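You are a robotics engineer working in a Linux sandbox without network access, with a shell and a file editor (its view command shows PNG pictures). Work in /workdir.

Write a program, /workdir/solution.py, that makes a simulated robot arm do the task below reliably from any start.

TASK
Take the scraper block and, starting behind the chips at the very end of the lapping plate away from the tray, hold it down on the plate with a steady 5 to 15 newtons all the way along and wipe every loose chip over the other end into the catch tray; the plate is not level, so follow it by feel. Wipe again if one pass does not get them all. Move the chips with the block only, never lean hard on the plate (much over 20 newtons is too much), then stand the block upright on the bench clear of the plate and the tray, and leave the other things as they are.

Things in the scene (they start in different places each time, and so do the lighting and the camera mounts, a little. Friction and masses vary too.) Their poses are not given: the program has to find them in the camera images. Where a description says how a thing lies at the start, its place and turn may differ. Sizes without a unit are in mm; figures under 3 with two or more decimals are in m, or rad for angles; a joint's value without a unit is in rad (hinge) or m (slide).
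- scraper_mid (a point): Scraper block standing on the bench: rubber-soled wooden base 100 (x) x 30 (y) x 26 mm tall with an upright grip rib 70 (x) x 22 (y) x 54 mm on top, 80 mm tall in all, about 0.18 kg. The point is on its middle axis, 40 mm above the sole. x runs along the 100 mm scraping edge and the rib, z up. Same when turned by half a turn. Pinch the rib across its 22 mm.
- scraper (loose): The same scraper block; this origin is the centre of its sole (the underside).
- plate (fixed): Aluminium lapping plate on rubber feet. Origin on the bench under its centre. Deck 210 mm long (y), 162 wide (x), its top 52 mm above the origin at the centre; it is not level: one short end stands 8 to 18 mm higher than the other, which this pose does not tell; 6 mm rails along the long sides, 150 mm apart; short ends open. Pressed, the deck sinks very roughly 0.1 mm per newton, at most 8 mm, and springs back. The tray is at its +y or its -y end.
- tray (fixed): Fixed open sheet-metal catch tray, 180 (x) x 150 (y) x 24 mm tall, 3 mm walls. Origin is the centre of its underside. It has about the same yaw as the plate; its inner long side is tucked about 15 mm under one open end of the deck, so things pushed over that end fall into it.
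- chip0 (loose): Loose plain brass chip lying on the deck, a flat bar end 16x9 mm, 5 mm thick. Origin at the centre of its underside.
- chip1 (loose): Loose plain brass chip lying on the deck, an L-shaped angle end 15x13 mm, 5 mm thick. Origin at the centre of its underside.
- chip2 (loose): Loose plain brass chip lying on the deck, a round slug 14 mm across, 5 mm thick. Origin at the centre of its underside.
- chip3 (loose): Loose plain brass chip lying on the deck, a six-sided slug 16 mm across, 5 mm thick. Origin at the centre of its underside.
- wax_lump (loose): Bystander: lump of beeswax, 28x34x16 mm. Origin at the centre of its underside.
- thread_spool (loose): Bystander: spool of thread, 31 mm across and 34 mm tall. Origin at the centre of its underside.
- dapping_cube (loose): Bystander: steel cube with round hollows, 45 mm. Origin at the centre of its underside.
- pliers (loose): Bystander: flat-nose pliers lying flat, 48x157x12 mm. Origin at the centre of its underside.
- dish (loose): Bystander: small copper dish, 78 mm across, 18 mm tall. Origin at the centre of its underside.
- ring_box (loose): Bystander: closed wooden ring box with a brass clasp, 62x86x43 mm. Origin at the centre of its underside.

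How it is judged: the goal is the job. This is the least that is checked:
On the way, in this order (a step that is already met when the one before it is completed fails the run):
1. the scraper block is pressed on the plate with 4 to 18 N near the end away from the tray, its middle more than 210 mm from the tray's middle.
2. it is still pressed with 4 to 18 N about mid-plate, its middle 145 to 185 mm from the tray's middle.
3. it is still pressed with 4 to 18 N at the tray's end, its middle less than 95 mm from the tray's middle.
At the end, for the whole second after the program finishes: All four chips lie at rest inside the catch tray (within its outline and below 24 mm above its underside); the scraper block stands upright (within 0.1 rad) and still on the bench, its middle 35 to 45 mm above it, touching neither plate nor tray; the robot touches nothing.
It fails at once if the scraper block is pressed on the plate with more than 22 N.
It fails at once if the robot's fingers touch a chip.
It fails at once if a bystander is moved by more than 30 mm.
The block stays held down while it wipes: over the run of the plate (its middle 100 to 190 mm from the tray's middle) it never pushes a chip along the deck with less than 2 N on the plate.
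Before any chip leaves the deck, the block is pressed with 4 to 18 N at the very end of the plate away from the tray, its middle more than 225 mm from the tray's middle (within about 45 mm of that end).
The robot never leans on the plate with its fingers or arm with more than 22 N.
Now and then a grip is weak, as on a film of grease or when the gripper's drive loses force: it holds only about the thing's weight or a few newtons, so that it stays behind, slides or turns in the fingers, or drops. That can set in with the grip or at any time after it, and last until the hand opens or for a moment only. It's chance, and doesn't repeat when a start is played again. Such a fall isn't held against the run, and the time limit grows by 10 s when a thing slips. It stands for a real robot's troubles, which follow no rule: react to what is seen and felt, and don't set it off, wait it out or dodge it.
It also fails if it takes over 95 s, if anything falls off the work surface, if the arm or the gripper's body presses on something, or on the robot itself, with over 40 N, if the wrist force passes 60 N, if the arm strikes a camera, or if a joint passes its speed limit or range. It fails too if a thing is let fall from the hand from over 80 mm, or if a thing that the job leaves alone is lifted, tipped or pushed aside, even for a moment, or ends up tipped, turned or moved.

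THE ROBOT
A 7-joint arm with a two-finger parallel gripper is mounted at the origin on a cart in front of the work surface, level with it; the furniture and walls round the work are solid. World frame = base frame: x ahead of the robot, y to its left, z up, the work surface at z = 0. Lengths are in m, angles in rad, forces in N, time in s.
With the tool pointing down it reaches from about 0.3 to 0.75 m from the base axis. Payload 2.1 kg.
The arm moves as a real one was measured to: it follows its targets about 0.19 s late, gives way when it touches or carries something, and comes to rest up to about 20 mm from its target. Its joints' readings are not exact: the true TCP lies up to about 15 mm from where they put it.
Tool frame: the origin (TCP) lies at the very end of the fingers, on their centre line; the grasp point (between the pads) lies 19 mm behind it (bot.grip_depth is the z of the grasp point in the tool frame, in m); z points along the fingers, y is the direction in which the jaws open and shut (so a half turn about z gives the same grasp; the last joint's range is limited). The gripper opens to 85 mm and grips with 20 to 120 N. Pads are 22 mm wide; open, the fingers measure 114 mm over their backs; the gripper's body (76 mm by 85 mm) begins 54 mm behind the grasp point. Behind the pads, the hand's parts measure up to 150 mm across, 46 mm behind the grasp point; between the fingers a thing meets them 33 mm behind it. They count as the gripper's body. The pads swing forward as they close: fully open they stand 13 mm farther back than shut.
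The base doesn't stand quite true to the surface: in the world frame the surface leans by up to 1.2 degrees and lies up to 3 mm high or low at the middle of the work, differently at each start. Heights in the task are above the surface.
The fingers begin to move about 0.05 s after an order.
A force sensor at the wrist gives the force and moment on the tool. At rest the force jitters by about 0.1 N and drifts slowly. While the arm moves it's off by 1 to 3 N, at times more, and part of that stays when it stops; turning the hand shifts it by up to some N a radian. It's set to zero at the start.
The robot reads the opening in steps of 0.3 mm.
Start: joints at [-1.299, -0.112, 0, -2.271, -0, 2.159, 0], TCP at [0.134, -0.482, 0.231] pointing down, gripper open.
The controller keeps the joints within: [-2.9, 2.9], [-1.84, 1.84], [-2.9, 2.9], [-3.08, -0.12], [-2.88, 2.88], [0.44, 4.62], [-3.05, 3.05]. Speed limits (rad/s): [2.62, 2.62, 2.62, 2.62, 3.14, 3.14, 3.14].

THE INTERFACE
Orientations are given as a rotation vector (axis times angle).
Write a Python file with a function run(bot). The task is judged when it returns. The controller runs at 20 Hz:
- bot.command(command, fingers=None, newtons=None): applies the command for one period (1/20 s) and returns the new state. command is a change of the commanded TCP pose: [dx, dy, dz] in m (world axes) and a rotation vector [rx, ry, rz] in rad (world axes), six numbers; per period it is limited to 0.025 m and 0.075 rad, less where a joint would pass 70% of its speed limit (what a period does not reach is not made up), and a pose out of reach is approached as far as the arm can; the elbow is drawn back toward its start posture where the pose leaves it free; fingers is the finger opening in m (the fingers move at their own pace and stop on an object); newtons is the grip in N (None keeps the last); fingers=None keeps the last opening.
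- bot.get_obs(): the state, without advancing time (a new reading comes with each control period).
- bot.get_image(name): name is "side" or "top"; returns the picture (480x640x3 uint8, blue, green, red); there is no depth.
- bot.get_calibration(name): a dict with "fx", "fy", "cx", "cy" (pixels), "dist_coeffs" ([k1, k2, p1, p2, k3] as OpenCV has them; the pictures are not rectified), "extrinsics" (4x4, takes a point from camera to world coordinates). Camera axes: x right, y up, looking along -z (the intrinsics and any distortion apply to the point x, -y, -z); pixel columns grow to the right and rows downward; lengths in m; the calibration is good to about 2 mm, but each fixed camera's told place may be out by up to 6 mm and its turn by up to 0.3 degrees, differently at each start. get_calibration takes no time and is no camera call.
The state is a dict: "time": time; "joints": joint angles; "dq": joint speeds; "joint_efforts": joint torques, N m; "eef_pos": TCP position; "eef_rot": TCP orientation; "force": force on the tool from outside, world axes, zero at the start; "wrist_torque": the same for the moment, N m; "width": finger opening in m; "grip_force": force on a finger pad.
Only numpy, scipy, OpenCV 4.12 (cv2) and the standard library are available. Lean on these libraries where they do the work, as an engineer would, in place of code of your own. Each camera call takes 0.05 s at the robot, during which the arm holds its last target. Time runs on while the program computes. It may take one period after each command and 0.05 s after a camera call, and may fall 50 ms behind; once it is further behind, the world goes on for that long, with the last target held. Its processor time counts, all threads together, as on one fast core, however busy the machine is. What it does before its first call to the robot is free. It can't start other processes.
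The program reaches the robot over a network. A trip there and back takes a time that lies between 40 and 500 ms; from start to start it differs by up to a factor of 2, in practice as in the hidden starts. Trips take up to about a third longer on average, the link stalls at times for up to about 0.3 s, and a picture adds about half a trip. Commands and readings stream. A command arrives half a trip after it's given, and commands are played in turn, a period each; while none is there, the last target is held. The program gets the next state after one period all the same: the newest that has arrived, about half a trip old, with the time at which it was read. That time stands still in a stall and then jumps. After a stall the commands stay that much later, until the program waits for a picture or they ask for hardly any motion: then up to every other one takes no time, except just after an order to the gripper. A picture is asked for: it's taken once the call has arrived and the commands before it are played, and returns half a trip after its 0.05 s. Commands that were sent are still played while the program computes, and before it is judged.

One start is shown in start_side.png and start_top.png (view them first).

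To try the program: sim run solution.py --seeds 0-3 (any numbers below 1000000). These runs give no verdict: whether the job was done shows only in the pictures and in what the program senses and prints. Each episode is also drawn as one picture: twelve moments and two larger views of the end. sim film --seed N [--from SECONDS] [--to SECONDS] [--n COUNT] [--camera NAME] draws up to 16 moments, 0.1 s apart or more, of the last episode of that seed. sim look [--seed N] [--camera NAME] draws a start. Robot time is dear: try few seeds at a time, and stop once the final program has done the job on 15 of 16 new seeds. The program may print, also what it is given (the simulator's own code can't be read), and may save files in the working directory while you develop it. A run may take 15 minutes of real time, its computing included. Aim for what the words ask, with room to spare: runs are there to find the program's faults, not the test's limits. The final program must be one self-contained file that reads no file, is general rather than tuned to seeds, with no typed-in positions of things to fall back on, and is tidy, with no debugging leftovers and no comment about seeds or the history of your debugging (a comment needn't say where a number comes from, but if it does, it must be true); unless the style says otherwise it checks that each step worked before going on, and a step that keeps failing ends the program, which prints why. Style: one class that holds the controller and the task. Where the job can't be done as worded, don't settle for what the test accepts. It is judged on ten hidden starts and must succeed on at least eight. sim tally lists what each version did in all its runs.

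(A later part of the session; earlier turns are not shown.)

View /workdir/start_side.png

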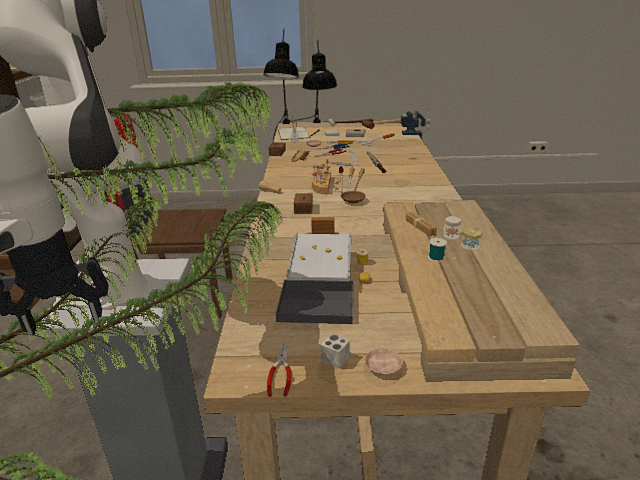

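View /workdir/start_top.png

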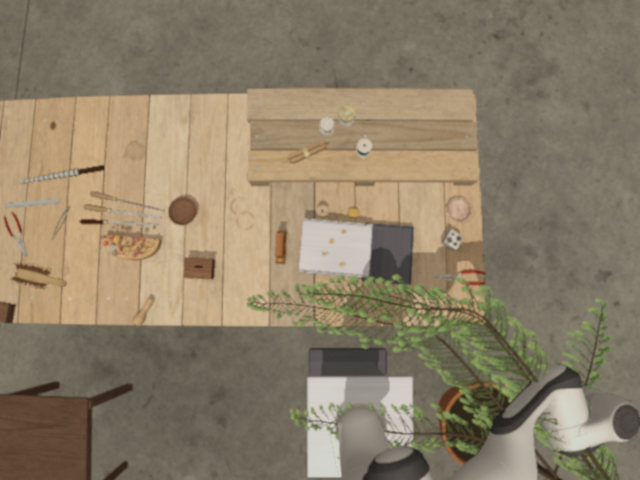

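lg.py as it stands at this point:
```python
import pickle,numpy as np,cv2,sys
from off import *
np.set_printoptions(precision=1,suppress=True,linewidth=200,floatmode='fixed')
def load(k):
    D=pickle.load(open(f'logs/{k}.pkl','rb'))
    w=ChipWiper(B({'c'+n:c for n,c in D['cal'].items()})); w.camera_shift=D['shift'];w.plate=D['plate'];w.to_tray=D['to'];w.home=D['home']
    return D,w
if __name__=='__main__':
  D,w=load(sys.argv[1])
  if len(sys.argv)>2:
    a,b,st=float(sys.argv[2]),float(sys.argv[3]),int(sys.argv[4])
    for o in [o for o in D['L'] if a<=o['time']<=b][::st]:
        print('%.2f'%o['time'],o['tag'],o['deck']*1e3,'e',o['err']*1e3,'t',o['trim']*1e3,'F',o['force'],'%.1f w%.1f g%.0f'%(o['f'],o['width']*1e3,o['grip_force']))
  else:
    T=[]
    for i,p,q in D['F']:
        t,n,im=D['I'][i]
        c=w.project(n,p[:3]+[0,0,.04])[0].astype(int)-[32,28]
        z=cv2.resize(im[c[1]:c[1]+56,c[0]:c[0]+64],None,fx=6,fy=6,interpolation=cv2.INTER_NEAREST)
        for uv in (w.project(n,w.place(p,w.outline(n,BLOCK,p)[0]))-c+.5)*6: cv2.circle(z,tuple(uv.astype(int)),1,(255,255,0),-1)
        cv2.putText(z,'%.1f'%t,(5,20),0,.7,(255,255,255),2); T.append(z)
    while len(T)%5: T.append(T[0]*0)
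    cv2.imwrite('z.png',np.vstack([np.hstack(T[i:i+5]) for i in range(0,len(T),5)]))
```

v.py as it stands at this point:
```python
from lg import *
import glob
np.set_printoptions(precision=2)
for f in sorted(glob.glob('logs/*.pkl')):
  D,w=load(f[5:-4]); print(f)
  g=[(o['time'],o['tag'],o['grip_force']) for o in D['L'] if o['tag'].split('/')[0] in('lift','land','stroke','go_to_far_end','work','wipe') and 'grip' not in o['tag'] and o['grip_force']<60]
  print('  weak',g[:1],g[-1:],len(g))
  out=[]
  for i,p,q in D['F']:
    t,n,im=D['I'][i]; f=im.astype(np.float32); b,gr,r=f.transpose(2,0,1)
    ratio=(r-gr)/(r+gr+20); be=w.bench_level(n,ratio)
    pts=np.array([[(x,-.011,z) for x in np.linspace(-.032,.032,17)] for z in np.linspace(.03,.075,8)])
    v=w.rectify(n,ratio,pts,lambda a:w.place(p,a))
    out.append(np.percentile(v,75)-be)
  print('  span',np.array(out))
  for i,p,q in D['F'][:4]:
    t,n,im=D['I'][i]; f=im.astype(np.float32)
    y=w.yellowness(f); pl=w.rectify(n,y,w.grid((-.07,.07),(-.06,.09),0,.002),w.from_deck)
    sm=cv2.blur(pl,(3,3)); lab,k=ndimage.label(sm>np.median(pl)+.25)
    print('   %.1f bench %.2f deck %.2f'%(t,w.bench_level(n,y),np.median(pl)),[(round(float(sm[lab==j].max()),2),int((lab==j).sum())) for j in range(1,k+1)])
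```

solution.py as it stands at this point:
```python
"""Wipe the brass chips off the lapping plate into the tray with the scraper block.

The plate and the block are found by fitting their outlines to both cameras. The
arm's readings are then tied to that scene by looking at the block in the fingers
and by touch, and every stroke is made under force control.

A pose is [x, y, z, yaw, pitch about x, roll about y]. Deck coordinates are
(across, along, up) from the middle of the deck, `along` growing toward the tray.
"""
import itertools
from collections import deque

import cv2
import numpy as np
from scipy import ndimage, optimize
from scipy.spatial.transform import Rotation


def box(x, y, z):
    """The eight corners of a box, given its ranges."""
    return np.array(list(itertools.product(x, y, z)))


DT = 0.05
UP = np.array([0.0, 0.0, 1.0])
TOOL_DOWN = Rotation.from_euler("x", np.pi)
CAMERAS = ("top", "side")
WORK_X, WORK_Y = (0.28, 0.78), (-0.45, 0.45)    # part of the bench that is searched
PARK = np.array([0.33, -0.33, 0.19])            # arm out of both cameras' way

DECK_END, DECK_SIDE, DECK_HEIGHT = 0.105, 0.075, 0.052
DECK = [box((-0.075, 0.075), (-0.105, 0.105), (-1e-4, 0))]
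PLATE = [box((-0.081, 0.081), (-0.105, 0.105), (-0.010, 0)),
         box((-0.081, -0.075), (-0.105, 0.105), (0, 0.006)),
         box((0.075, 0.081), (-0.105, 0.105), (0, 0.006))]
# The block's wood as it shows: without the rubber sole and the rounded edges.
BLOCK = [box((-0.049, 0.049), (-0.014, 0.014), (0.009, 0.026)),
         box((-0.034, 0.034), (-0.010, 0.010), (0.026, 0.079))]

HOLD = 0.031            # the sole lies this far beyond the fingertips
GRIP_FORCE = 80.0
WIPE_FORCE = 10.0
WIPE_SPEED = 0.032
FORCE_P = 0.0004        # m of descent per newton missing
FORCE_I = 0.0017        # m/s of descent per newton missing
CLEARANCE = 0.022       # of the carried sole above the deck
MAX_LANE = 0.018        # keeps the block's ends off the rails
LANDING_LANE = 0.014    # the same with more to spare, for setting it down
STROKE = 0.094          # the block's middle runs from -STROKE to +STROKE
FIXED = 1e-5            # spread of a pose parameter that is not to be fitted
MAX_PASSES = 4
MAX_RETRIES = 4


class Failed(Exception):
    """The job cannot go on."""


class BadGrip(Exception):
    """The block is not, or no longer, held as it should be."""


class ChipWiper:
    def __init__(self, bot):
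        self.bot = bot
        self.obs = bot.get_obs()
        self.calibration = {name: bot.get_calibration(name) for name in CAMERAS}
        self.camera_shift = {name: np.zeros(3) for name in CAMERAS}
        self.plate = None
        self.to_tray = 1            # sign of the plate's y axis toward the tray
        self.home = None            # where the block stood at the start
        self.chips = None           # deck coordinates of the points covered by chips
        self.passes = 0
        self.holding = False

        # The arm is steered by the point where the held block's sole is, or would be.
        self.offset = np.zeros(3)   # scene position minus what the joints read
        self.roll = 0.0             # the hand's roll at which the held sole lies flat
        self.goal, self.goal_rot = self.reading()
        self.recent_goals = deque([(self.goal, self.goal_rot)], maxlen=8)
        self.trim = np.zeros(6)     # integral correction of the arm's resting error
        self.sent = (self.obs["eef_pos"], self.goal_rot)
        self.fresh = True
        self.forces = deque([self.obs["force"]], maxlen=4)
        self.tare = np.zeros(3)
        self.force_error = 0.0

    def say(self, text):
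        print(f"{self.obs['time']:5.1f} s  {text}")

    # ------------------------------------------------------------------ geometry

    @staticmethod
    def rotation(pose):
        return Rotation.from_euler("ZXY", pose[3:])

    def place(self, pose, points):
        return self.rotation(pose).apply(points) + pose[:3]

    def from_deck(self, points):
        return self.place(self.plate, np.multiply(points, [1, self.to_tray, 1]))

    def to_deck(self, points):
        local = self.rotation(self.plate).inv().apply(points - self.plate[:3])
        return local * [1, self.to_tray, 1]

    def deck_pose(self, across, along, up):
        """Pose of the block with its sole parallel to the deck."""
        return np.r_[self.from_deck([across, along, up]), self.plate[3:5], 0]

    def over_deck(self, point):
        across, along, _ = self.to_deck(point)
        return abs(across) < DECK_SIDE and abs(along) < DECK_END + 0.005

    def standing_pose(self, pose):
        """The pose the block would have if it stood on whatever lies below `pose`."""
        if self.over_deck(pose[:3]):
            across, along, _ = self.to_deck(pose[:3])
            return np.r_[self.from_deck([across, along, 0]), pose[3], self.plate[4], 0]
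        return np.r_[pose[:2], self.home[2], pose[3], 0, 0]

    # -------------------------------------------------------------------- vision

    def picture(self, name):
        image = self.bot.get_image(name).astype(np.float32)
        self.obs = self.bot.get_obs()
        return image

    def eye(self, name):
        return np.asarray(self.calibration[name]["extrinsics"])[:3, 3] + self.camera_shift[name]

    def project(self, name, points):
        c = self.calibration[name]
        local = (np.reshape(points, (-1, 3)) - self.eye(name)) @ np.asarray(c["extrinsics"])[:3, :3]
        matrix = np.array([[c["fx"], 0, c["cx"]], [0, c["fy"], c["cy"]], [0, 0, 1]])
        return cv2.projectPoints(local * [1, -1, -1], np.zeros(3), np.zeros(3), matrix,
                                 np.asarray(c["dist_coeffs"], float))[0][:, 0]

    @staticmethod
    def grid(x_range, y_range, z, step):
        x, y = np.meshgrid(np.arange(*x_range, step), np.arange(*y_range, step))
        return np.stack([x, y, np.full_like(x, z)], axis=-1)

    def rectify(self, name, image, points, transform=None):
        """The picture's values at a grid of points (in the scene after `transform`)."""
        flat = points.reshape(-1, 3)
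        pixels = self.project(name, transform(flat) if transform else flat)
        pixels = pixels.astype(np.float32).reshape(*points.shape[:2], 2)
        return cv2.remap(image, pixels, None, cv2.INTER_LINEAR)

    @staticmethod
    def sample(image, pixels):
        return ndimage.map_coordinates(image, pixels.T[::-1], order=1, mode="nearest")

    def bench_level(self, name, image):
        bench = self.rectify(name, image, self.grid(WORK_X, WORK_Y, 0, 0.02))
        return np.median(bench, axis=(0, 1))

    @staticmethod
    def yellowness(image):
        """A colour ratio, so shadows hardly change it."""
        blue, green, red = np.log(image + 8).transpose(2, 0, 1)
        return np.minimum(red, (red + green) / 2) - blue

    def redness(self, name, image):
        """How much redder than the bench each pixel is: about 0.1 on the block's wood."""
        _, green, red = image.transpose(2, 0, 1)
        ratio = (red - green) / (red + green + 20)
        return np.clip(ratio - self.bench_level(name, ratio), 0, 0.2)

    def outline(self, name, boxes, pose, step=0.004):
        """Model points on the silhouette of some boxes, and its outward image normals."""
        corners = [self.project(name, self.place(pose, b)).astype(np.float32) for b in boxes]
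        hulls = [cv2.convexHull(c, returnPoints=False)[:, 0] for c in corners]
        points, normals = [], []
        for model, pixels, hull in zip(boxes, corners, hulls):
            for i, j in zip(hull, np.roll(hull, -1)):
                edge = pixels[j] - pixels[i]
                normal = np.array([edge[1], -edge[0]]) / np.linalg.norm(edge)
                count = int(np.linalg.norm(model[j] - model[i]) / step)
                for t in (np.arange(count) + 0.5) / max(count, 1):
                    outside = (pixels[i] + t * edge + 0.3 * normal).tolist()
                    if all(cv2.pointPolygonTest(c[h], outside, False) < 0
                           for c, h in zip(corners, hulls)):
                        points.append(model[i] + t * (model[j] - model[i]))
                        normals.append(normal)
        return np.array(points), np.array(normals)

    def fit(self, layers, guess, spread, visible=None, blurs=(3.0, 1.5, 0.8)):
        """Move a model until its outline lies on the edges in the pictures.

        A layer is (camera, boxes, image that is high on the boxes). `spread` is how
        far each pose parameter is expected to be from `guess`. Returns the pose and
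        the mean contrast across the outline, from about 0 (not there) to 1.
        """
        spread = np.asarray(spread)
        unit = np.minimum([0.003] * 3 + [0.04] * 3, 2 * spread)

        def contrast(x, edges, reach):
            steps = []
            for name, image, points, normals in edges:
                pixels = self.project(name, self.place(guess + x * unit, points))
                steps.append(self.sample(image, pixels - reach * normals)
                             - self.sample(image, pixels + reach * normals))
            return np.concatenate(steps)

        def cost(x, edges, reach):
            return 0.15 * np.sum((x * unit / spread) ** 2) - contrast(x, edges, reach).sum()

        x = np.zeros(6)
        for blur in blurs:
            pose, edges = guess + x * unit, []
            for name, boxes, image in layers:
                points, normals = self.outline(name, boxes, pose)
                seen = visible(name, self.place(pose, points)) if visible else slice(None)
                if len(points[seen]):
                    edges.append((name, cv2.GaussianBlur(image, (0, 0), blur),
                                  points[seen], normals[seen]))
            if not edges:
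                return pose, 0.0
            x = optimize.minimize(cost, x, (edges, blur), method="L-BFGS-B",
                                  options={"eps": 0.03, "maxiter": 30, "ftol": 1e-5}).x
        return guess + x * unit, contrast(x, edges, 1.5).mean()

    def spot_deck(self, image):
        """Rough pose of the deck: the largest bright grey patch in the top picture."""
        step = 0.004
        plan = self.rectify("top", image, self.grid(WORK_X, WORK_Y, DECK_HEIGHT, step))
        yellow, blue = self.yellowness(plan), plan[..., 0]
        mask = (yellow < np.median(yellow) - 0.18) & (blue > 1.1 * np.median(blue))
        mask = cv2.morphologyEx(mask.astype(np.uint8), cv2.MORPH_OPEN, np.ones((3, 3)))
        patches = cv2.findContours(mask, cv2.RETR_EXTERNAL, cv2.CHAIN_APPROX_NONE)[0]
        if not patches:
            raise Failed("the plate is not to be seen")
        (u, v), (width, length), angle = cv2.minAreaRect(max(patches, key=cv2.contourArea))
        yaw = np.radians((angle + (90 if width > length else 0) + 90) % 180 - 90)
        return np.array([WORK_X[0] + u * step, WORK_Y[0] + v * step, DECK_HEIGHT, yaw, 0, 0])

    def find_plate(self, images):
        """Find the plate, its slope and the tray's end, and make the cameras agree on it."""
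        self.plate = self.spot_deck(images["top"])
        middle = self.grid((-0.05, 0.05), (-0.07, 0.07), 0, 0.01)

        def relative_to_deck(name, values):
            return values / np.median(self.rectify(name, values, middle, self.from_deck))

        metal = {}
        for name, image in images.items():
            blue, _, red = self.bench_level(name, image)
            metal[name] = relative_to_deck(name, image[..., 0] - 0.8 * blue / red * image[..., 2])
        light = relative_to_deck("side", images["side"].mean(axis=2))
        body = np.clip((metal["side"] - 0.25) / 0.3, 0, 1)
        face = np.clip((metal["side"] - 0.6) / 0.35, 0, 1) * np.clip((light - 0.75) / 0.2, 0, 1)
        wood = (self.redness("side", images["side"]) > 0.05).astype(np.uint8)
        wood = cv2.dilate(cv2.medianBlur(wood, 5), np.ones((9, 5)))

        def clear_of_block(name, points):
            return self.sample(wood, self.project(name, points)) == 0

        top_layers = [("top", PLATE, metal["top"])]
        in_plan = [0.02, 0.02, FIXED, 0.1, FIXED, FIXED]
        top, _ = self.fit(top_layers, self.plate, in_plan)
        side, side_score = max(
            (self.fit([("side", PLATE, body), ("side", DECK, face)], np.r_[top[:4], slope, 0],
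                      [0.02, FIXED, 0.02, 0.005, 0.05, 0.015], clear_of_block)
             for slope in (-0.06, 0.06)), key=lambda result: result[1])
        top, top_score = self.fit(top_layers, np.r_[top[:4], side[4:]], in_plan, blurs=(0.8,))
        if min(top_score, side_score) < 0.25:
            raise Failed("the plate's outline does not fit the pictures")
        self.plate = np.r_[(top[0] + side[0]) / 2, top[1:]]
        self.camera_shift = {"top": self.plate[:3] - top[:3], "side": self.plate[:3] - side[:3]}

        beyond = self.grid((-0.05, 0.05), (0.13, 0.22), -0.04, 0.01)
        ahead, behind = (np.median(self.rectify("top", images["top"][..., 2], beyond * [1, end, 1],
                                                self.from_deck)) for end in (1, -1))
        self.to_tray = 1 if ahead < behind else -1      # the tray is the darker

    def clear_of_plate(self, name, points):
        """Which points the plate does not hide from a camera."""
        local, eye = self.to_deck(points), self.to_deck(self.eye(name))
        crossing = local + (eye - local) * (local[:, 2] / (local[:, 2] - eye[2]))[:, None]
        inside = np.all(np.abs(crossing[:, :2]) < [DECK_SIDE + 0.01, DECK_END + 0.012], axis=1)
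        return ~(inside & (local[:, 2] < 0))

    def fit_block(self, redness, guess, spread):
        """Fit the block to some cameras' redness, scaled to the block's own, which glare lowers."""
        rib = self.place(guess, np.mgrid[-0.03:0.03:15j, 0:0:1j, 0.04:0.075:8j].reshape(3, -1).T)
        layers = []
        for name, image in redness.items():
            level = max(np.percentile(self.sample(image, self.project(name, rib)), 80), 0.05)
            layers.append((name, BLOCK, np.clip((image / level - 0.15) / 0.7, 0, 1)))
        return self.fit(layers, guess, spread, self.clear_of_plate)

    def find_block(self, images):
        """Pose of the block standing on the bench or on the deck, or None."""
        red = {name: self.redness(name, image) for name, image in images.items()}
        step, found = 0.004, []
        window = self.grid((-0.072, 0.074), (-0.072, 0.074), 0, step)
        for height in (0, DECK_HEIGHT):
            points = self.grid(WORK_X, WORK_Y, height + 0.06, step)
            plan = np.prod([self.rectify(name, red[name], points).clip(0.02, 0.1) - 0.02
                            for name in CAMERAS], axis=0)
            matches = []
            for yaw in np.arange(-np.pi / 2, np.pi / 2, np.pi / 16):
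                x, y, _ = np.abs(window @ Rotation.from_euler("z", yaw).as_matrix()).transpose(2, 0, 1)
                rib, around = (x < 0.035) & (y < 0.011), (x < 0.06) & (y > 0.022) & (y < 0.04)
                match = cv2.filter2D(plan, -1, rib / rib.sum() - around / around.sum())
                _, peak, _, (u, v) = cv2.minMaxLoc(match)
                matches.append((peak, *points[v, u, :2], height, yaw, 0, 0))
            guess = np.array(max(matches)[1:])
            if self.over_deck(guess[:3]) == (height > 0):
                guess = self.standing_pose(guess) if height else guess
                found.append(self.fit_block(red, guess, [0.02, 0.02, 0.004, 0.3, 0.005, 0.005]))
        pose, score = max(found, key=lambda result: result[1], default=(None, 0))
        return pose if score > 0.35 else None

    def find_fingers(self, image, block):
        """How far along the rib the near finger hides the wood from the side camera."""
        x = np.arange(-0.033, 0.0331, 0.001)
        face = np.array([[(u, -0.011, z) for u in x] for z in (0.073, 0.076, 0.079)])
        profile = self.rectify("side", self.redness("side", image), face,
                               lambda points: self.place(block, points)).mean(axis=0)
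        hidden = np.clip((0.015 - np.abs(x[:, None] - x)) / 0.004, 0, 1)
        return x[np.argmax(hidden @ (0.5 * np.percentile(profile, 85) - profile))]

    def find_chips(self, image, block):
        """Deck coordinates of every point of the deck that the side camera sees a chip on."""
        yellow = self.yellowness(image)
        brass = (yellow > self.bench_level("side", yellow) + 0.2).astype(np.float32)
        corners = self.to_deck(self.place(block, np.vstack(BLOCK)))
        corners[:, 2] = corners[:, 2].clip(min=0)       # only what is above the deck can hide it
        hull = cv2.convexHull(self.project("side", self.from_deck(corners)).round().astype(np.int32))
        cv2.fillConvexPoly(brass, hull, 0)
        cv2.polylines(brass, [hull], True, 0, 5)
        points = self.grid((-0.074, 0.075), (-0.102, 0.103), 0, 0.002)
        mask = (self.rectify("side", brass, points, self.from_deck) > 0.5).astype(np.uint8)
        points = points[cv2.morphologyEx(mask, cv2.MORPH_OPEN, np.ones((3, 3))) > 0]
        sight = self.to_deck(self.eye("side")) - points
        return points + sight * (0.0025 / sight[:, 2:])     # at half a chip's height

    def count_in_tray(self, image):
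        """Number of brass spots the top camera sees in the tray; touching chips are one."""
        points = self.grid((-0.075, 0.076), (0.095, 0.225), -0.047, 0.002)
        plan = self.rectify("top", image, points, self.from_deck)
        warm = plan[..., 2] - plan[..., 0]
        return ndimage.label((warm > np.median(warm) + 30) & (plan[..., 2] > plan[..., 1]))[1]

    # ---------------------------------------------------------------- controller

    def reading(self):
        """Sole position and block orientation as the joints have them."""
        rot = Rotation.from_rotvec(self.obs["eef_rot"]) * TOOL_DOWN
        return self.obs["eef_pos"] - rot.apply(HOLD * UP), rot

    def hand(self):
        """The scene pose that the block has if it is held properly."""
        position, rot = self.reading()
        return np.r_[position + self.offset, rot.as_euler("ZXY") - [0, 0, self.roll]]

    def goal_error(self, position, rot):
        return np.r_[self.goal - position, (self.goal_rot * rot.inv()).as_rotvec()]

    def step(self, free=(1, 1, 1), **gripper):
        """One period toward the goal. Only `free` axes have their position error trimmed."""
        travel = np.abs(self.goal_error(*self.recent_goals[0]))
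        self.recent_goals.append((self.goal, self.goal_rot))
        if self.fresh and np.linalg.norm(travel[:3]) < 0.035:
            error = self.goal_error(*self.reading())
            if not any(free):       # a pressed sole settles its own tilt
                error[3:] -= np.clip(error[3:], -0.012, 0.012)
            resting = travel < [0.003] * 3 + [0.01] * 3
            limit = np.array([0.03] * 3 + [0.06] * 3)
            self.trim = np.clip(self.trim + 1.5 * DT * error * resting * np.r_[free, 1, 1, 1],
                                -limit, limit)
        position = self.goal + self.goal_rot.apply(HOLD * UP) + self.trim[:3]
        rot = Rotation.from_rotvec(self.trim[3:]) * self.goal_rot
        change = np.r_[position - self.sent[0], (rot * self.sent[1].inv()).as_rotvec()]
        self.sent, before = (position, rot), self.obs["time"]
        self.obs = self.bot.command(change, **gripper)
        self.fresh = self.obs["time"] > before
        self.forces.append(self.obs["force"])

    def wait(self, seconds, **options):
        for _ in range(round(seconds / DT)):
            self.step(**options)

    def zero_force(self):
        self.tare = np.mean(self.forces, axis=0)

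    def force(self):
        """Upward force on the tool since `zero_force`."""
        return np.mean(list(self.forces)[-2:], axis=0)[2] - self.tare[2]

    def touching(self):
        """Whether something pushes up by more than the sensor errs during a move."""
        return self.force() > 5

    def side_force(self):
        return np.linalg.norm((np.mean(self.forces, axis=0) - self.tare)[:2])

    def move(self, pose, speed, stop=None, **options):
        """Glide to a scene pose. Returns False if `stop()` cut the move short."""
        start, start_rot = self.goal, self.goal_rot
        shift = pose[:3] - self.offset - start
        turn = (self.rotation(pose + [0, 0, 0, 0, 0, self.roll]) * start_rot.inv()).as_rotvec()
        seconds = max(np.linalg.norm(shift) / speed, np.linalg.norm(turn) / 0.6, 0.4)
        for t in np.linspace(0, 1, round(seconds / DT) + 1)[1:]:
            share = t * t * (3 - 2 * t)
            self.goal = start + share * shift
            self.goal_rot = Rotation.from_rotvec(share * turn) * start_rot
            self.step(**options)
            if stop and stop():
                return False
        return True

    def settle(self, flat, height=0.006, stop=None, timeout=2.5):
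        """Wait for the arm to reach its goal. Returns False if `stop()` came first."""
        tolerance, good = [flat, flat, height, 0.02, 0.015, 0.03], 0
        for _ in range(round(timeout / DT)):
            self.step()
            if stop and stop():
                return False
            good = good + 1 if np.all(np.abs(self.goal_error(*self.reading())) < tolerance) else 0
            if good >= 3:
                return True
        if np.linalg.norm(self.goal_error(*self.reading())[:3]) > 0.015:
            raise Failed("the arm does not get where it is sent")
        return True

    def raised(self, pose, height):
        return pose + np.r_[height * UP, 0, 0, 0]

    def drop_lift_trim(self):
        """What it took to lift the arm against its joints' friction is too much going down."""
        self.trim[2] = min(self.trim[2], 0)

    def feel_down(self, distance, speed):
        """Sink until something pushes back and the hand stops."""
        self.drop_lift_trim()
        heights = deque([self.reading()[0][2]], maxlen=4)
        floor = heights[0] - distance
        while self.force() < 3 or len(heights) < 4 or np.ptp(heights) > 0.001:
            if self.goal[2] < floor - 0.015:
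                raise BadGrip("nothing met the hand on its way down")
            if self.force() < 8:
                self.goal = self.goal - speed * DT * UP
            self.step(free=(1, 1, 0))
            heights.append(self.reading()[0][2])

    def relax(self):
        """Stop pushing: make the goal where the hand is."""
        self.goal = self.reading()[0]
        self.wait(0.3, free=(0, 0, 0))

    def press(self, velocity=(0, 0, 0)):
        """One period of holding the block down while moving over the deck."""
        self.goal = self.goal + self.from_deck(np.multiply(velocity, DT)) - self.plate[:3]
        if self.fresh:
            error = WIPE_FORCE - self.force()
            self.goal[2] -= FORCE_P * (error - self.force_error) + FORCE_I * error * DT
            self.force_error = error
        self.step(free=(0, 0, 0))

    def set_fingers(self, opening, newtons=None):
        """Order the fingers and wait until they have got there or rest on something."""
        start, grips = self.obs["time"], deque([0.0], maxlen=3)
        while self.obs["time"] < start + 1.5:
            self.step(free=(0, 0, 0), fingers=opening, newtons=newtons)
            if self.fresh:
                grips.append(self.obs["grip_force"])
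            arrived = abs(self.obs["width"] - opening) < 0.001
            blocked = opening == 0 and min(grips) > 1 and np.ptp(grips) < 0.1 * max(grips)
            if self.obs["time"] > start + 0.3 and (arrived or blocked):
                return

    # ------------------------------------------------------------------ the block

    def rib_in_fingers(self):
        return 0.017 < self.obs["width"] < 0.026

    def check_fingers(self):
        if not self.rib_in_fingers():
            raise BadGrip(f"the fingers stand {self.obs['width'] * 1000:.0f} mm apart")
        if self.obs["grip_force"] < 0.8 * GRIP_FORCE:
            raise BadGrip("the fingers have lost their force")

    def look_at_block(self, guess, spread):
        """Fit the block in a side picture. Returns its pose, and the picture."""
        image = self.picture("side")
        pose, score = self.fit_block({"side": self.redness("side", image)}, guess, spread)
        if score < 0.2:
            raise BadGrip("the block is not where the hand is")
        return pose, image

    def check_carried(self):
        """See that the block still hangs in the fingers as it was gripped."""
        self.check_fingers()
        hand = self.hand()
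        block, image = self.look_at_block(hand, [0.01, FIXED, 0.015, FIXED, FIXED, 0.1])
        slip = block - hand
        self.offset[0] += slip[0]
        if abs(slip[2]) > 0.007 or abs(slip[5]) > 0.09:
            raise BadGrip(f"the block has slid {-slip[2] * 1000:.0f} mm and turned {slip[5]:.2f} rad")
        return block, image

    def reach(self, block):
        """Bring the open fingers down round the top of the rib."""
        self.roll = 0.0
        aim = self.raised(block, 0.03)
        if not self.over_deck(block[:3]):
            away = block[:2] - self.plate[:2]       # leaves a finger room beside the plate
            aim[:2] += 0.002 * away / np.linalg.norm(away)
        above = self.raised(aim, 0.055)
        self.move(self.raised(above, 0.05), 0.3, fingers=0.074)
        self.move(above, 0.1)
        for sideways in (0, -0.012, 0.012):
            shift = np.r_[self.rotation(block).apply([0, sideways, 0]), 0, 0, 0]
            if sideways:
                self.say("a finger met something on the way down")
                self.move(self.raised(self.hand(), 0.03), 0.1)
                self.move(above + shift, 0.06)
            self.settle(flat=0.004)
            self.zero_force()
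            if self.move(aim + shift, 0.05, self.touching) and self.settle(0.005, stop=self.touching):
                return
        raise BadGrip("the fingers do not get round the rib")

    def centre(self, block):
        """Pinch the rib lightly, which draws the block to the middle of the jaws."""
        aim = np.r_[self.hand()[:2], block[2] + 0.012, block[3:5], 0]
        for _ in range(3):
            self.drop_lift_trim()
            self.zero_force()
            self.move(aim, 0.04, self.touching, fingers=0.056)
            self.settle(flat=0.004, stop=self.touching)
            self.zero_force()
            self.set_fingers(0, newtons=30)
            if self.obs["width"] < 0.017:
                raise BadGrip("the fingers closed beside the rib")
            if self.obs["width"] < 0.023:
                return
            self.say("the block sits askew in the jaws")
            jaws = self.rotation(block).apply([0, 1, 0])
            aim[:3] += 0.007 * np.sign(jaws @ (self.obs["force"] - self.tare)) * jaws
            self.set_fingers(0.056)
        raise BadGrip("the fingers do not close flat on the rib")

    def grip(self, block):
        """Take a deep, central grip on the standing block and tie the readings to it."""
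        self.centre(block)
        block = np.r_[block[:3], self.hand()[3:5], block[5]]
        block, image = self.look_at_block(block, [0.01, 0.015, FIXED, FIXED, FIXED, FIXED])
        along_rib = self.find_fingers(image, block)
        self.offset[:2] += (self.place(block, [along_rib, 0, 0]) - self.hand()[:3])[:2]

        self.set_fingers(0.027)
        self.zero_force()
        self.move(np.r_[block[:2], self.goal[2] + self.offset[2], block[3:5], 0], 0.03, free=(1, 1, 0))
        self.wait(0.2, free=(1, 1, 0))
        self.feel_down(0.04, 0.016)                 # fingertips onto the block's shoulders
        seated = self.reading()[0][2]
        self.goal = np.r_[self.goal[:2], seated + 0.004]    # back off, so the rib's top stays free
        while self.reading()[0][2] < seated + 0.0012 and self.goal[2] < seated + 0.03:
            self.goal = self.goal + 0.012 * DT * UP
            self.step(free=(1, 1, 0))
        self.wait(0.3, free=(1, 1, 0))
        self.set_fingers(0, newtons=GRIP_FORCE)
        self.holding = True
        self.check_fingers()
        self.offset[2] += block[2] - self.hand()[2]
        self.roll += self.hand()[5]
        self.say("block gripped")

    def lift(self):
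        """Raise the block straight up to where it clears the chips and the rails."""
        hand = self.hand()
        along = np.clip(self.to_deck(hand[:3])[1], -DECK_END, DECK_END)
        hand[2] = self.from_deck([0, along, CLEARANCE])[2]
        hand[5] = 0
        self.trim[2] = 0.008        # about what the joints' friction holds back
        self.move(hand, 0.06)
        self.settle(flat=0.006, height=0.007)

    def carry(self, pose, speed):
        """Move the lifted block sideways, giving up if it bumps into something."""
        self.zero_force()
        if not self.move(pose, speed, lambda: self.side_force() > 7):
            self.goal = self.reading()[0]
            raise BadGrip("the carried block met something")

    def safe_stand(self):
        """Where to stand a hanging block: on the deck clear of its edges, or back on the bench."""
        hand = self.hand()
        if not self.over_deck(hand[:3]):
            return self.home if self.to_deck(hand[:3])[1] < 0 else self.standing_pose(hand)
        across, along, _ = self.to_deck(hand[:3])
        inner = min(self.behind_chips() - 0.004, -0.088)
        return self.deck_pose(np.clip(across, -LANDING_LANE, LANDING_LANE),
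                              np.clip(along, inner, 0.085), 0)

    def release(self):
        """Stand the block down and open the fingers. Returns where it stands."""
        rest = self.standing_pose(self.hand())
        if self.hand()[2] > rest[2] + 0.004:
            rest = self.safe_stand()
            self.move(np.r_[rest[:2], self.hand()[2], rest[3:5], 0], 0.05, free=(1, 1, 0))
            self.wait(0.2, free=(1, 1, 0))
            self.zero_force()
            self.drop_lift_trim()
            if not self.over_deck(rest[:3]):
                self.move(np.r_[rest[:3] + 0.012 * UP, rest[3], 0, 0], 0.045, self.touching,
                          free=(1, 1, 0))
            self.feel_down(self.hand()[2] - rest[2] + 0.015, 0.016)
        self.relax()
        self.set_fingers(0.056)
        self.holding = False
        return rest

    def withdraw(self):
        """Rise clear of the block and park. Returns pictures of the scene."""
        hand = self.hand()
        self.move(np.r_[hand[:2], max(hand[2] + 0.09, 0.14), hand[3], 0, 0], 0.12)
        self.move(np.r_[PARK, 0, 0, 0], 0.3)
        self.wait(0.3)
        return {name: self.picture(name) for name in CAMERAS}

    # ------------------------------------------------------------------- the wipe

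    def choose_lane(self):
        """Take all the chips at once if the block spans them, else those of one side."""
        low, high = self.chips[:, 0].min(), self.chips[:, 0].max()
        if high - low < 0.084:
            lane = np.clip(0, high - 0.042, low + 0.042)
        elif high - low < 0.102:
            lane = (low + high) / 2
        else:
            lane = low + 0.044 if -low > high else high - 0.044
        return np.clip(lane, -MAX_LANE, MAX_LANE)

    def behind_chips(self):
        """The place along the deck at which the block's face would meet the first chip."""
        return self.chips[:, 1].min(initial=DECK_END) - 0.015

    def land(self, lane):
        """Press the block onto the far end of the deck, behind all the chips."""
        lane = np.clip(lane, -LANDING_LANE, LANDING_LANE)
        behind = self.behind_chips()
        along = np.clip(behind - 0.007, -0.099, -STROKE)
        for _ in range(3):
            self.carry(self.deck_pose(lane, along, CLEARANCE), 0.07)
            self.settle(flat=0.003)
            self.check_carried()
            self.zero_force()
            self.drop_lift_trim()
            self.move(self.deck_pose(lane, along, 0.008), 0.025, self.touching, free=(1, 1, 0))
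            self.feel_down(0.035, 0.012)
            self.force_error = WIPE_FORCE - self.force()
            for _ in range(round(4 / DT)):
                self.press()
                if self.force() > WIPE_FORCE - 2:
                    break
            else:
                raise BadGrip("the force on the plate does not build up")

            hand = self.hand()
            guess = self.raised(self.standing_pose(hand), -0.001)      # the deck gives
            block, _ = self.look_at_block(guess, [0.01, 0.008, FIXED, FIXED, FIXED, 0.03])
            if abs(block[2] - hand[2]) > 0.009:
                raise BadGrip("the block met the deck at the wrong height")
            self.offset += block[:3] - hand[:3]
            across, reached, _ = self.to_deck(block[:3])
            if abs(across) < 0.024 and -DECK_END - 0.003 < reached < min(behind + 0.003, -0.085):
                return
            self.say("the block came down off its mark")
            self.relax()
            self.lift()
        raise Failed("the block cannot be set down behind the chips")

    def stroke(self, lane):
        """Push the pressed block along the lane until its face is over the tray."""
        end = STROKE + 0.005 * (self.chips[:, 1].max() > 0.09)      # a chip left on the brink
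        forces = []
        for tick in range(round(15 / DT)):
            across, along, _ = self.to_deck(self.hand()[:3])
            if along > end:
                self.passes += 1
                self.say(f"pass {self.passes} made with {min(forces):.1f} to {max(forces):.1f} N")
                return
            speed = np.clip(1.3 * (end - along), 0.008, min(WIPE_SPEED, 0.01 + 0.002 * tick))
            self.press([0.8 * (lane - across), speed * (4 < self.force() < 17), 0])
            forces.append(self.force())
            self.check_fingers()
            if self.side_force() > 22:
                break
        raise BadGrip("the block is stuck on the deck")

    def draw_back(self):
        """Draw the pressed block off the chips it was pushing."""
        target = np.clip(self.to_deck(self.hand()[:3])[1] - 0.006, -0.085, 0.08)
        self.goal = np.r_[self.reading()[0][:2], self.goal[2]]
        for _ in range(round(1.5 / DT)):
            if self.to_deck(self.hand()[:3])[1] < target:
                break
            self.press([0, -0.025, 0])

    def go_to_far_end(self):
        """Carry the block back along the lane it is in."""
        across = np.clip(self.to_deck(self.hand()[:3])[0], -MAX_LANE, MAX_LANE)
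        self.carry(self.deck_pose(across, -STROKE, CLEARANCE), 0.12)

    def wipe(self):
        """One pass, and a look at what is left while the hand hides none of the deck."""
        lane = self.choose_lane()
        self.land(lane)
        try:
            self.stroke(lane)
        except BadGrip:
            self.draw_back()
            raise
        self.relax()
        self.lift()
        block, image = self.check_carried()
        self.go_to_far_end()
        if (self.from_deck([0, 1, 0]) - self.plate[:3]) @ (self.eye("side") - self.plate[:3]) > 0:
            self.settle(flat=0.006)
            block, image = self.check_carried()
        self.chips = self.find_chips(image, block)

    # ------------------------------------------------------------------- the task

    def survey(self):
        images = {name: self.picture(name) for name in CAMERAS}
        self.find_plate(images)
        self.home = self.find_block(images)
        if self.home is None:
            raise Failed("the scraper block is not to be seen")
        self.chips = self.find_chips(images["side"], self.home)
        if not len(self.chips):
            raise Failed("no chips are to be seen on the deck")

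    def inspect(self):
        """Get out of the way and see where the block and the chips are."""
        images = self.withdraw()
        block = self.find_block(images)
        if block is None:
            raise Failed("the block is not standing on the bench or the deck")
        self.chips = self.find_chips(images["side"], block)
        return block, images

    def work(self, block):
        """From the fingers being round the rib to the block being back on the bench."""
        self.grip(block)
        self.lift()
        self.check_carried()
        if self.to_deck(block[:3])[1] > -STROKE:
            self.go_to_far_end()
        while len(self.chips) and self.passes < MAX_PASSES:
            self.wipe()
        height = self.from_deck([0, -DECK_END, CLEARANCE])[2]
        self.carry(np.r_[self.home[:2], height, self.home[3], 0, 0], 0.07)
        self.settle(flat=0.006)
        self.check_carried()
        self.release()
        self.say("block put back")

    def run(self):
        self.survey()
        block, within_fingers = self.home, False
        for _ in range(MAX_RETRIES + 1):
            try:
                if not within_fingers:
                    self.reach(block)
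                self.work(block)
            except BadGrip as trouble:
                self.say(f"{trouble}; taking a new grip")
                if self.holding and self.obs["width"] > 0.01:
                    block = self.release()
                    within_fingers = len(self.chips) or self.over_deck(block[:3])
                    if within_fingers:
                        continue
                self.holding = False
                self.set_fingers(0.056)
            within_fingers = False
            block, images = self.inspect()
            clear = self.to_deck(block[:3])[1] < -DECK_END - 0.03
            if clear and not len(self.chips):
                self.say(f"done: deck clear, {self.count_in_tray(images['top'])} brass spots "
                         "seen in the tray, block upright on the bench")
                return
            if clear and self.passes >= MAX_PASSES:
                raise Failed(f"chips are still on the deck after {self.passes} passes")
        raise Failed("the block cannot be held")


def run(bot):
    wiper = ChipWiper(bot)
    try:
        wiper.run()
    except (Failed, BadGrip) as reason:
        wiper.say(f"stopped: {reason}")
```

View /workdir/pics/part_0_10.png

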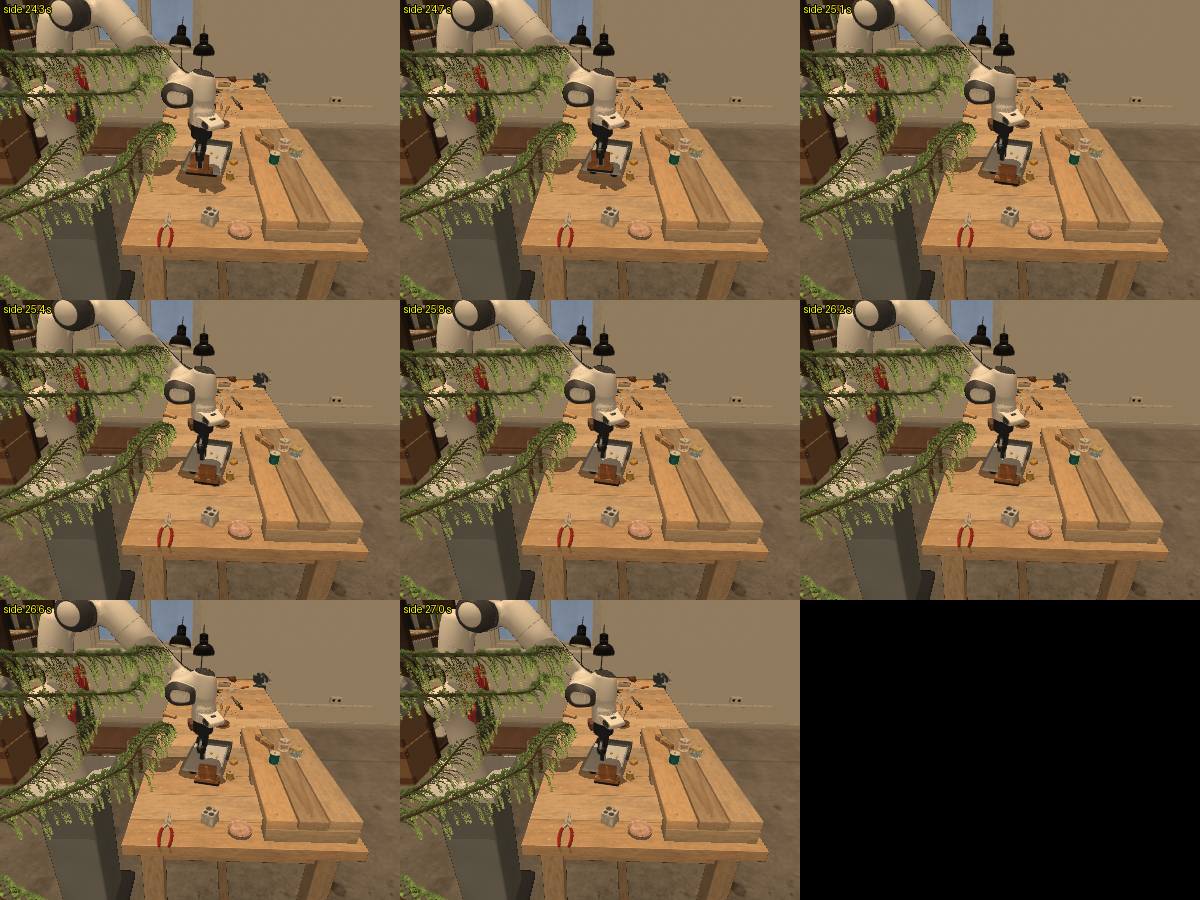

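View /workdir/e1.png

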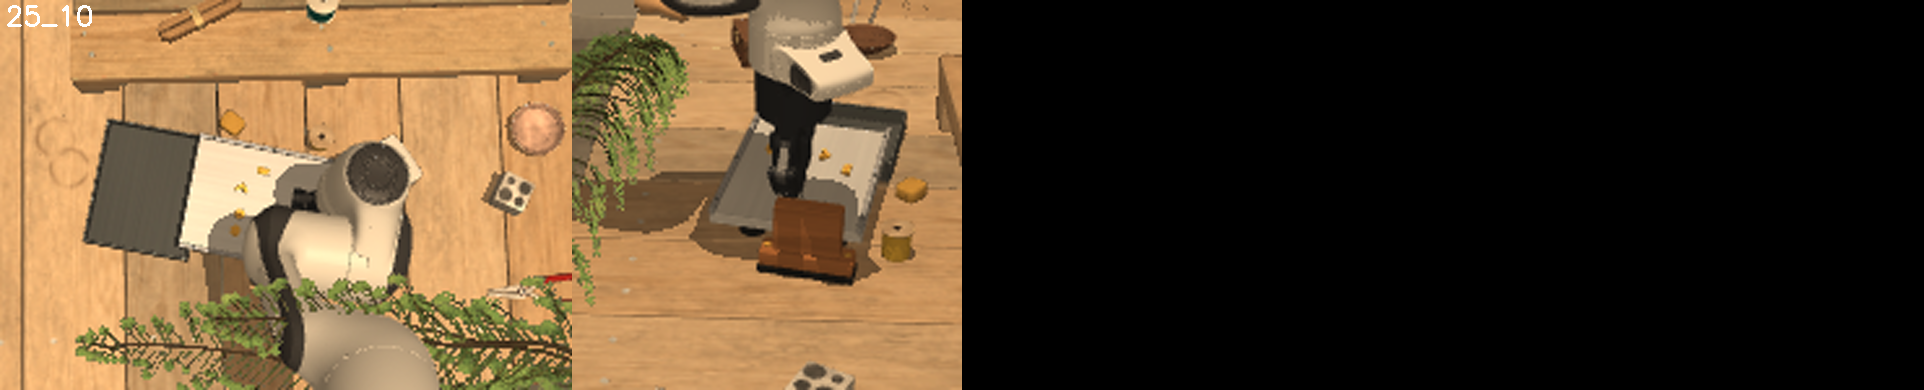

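```bash
cd /workdir; python3 - <<'E'
s=open('solution.py').read()
def rep(a,b):
    global s
    assert s.count(a)==1,a
    s=s.replace(a,b)
def between(a,b,new):
    global s
    i=s.index(a); j=s.index(b,i); s=s[:i]+new+s[j:]
between('    def find_block(self','    def find_fingers','''    def upright_guesses(self, redness):
        """Where a standing rib best matches both cameras, on the bench and on the deck."""
        step = 0.004
        window = self.grid((-0.072, 0.074), (-0.072, 0.074), 0, step)
        for height in (0, DECK_HEIGHT):
            points = self.grid(WORK_X, WORK_Y, height + 0.06, step)
            plan = np.prod([self.rectify(name, redness[name], points).clip(0.02, 0.1) - 0.02
                            for name in CAMERAS], axis=0)
            matches = []
            for yaw in np.arange(-np.pi / 2, np.pi / 2, np.pi / 16):
                x, y, _ = np.abs(window @ Rotation.from_euler("z", yaw).as_matrix()).transpose(2, 0, 1)
                rib, around = (x < 0.035) & (y < 0.011), (x < 0.06) & (y > 0.022) & (y < 0.04)
                match = cv2.filter2D(plan, -1, rib / rib.sum() - around / around.sum())
                _, peak, _, (u, v) = cv2.minMaxLoc(match)
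                matches.append((peak, *points[v, u, :2], height, yaw, 0, 0))
            guess = np.array(max(matches)[1:])
            if self.over_deck(guess[:3]) == (height > 0):
                yield self.standing_pose(guess) if height else guess

    def fallen_guesses(self, redness):
        """Leaning and lying poses that suit the patch of wood nearest the block's place."""
        points = self.grid(WORK_X, WORK_Y, 0.03, 0.003)
        wood = (self.rectify("top", redness["top"], points) > 0.05).astype(np.uint8)
        labels, count = ndimage.label(cv2.morphologyEx(wood, cv2.MORPH_OPEN, np.ones((5, 5))))
        patches = [points[labels == i + 1][:, :2].astype(np.float32) for i in range(count)]
        patches = [patch for patch in patches if len(patch) > 120]
        if not patches:
            return
        patch = min(patches, key=lambda p: np.linalg.norm(p.mean(axis=0) - self.home[:2]))
        middle, _, angle = cv2.minAreaRect(patch)
        yaw = (np.radians(angle) - self.home[3] + np.pi / 4) % (np.pi / 2) - np.pi / 4 + self.home[3]
        for lean in (-1.5, -0.8, -0.4, 0.4, 0.8, 1.5):
            pose = np.array([*middle, self.home[2] + 0.015 * abs(np.sin(lean)), yaw, lean, 0])
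            pose[:2] -= self.rotation(pose).apply(0.04 * UP)[:2]
            yield pose

    def find_block(self, images):
        """Pose of the block, which may have fallen over once it has been handled."""
        redness = {name: self.redness(name, image) for name, image in images.items()}
        fits = [self.fit_block(redness, guess, [0.02, 0.02, 0.004, 0.3, 0.005, 0.005])
                for guess in self.upright_guesses(redness)]
        if self.home is not None:
            fits += [self.fit_block(redness, guess, [0.02, 0.02, 0.002, 0.3, 0.3, 0.01])
                     for guess in self.fallen_guesses(redness)]
        pose, score = max(fits, key=lambda result: result[1], default=(None, 0))
        if score < 0.3:
            raise Failed("the scraper block is not to be seen")
        return pose

''')
rep('''            if self.goal[2] < floor - 0.015:
                raise BadGrip("nothing met the hand on its way down")
''','''            if heights[-1] < floor or self.goal[2] < floor - 0.03:
                raise BadGrip("nothing met the hand on its way down")
            if self.obs["width"] < 0.01:
                raise BadGrip("the block has dropped")
''')
rep("self.feel_down(0.035, 0.012)","self.feel_down(self.to_deck(self.hand()[:3])[2] + 0.012, 0.012)")
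rep("self.feel_down(self.hand()[2] - rest[2] + 0.015, 0.016)","self.feel_down(self.hand()[2] - rest[2] + 0.012, 0.016)")
between('    def rib_in_fingers','    def look_at_block','''    def check_fingers(self):
        if not 0.017 < self.obs["width"] < 0.026:
            raise BadGrip(f"the fingers stand {self.obs['width'] * 1000:.0f} mm apart")
        if self.obs["grip_force"] < 0.8 * GRIP_FORCE:
            raise BadGrip("the fingers have lost their force")

''')
rep('''        self.move(hand, 0.06)
        self.settle(flat=0.006, height=0.007)''','''
        def caught():
            self.check_fingers()
            return self.obs["force"][2] < -12

        if not (self.move(hand, 0.06, caught) and self.settle(0.006, 0.007, caught)):
            raise BadGrip("the block is caught on something")''')
rep('''        if not self.move(pose, speed, lambda: self.side_force() > 7):
            self.goal = self.reading()[0]
''','''        if not self.move(pose, speed, lambda: self.side_force() > 7):
''')
rep('''    def withdraw(self):''','''    def let_go(self):
        """End a bad grip. Returns the block's pose if it now stands between the fingers."""
        self.relax()
        if self.holding and self.obs["width"] > 0.01:
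            try:
                return self.release()
            except BadGrip as trouble:
                self.say(trouble)
        self.holding = False
        self.set_fingers(0.085 if self.obs["width"] > 0.06 else 0.056)
        return None

    def within_grasp(self, block):
        """Whether the block stands upright, with room for a finger on either side."""
        if self.over_deck(block[:3]) and block[2] > DECK_HEIGHT / 2:
            return True
        across, along, _ = np.abs(self.to_deck(block[:3]))
        return abs(block[4]) < 0.15 and (along > DECK_END + 0.045 or across > DECK_SIDE + 0.04)

    def retrieve(self, block):
        """Stand a block that fell over or against the plate at home, holding the rib's ends."""
        def hand_pose(tip, rot):
            return np.r_[tip - rot.apply(HOLD * UP), rot.as_euler("ZXY")]

        self.say("fetching the fallen block")
        self.roll = 0.0
        tilt = block[4] - np.clip(block[4], -0.6, 0.6)
        rot = Rotation.from_euler("ZXZ", [block[3], tilt, np.pi / 2])
        tip = self.to_deck(self.place(block, 0.056 * UP) - rot.apply(0.01 * UP))
        tip[1] = min(tip[1], -DECK_END - 0.018)     # the fingers pass beside the plate
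        tip = self.from_deck(tip)
        self.move(hand_pose(tip + rot.apply(0.06 * UP) + 0.06 * UP, rot), 0.25, fingers=0.085)
        self.move(hand_pose(tip + rot.apply(0.05 * UP), rot), 0.1)
        self.settle(flat=0.002)
        self.zero_force()
        if self.move(hand_pose(tip, rot), 0.035, self.touching):
            self.settle(0.003, 0.003, self.touching)
        self.set_fingers(0, newtons=GRIP_FORCE)
        if not 0.06 < self.obs["width"] < 0.078:
            raise BadGrip("the fingers missed the rib's ends")

        righting = self.rotation(self.home) * self.rotation(block).inv()
        tip = self.hand()[:3] + rot.apply(HOLD * UP)
        away = self.from_deck([0, -0.03, 0]) - self.plate[:3]
        self.move(hand_pose(tip + away + 0.02 * UP, rot), 0.04)
        tip, rot = self.home[:3] + righting.apply(tip - block[:3]), righting * rot
        self.move(hand_pose(tip + 0.018 * UP, rot), 0.05)
        self.settle(flat=0.005)
        self.zero_force()
        self.feel_down(0.04, 0.016)
        self.relax()
        self.set_fingers(0.085)
        self.move(hand_pose(tip + rot.apply(0.05 * UP) + 0.03 * UP, rot), 0.1)

    def withdraw(self):''')
between('        if self.home is None:\n            raise','        self.chips = self.find_chips(images["side"], self.home)','')
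between('        if block is None:\n            raise Failed("the block is not standing','        self.chips = self.find_chips(images["side"], block)','')
between('    def run(self):','def run(bot)','''    def run(self):
        self.survey()
        block, within_fingers = self.home, False
        for _ in range(MAX_ATTEMPTS):
            try:
                if not within_fingers:
                    if not self.within_grasp(block):
                        self.retrieve(block)
                        block = self.home
                    self.reach(block)
                self.work(block)
            except BadGrip as trouble:
                self.say(f"{trouble}; letting go")
                block = self.let_go()
                within_fingers = block is not None and (len(self.chips) or self.over_deck(block[:3]))
                if within_fingers:
                    continue
            within_fingers = False
            block, images = self.inspect()
            put_away = abs(block[4]) < 0.15 and self.to_deck(block[:3])[1] < -DECK_END - 0.03
            if put_away and not len(self.chips):
                self.say(f"done: deck clear, {self.count_in_tray(images['top'])} brass spots "
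                         "seen in the tray, block upright on the bench")
                return
            if put_away and self.passes >= MAX_PASSES:
                raise Failed(f"chips are still on the deck after {self.passes} passes")
        raise Failed(f"the job is not done after {MAX_ATTEMPTS} grips")


''')
rep("MAX_RETRIES = 4","MAX_ATTEMPTS = 6")
rep("except (Failed, BadGrip) as reason","except Failed as reason")
open('solution.py','w').write(s)
E
cat > v.py <<'E'
from lg import *
import glob,time
np.set_printoptions(precision=3)
for f in sorted(glob.glob('logs/*.pkl')):
  D,w=load(f[5:-4])
  for i,(t,n,im) in enumerate(D['I']):
    if n=='top' and i>0:
      ims={'top':im.astype(np.float32),'side':D['I'][i+1][2].astype(np.float32)}
      r={n:w.redness(n,ims[n]) for n in ims}; t0=time.process_time()
      a=[w.fit_block(r,g,[0.02, 0.02, 0.004, 0.3, 0.005, 0.005]) for g in w.upright_guesses(r)]
      b=[w.fit_block(r,g,[0.02, 0.02, 0.002, 0.3, 0.3, 0.01]) for g in w.fallen_guesses(r)]
      print(f,t,['%.2f'%q for p,q in a],['%.2f:%.2f'%(p[4],q) for p,q in b],'%.1f'%(time.process_time()-t0))
E
OMP_NUM_THREADS=1 python3 v.py
```

```text
logs/325908.pkl 48.3583 ['0.66'] ['-1.09:0.51', '-0.19:0.62', '-0.18:0.62', '0.02:0.67', '0.02:0.67', '1.45:0.32'] 1.7
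logs/330991.pkl 57.425 ['0.74'] ['-1.10:0.62', '-0.22:0.69', '-0.21:0.69', '-0.00:0.75', '0.78:0.46', '1.03:0.47'] 1.8
logs/337440.pkl 41.725 ['0.67'] ['-1.08:0.57', '-1.06:0.57', '-0.13:0.64', '0.06:0.67', '0.05:0.67', '1.43:0.26'] 1.8
logs/341040.pkl 52.0667 ['0.77'] ['0.01:0.74', '-0.88:0.50', '0.01:0.79', '0.22:0.70', '0.23:0.70', '0.24:0.70'] 1.7
logs/346510.pkl 34.4083 ['0.73'] ['-1.09:0.66', '-1.08:0.64', '-0.16:0.67', '0.03:0.74', '0.02:0.74', '1.05:0.46'] 1.8
logs/347268.pkl 54.075 ['0.73'] ['-0.33:0.49', '-0.90:0.47', '0.04:0.72', '0.26:0.65', '0.26:0.65', '0.28:0.65'] 1.5
logs/355362.pkl 27.3917 ['0.80'] ['-1.43:0.73', '-0.08:0.80', '-0.08:0.79', '0.09:0.78', '0.29:0.77', '1.28:0.77'] 1.4
logs/366873.pkl 71.8833 ['0.74'] ['-1.00:0.44', '-0.93:0.46', '0.00:0.74', '0.25:0.66', '0.26:0.65', '1.15:0.34'] 1.5
logs/370709.pkl 13.6 ['0.74'] ['-1.11:0.59', '-0.17:0.69', '-0.16:0.70', '0.02:0.74', '0.02:0.75', '1.03:0.46'] 1.5
logs/380394.pkl 51.1333 ['0.72'] ['-1.19:0.51', '-0.15:0.71', '-0.02:0.71', '-0.01:0.75', '1.00:0.48', '1.00:0.48'] 1.2
logs/385604.pkl 52.9167 ['0.79'] ['-1.02:0.48', '-0.93:0.50', '-0.01:0.79', '0.15:0.77', '0.16:0.75', '0.96:0.44'] 1.5
```

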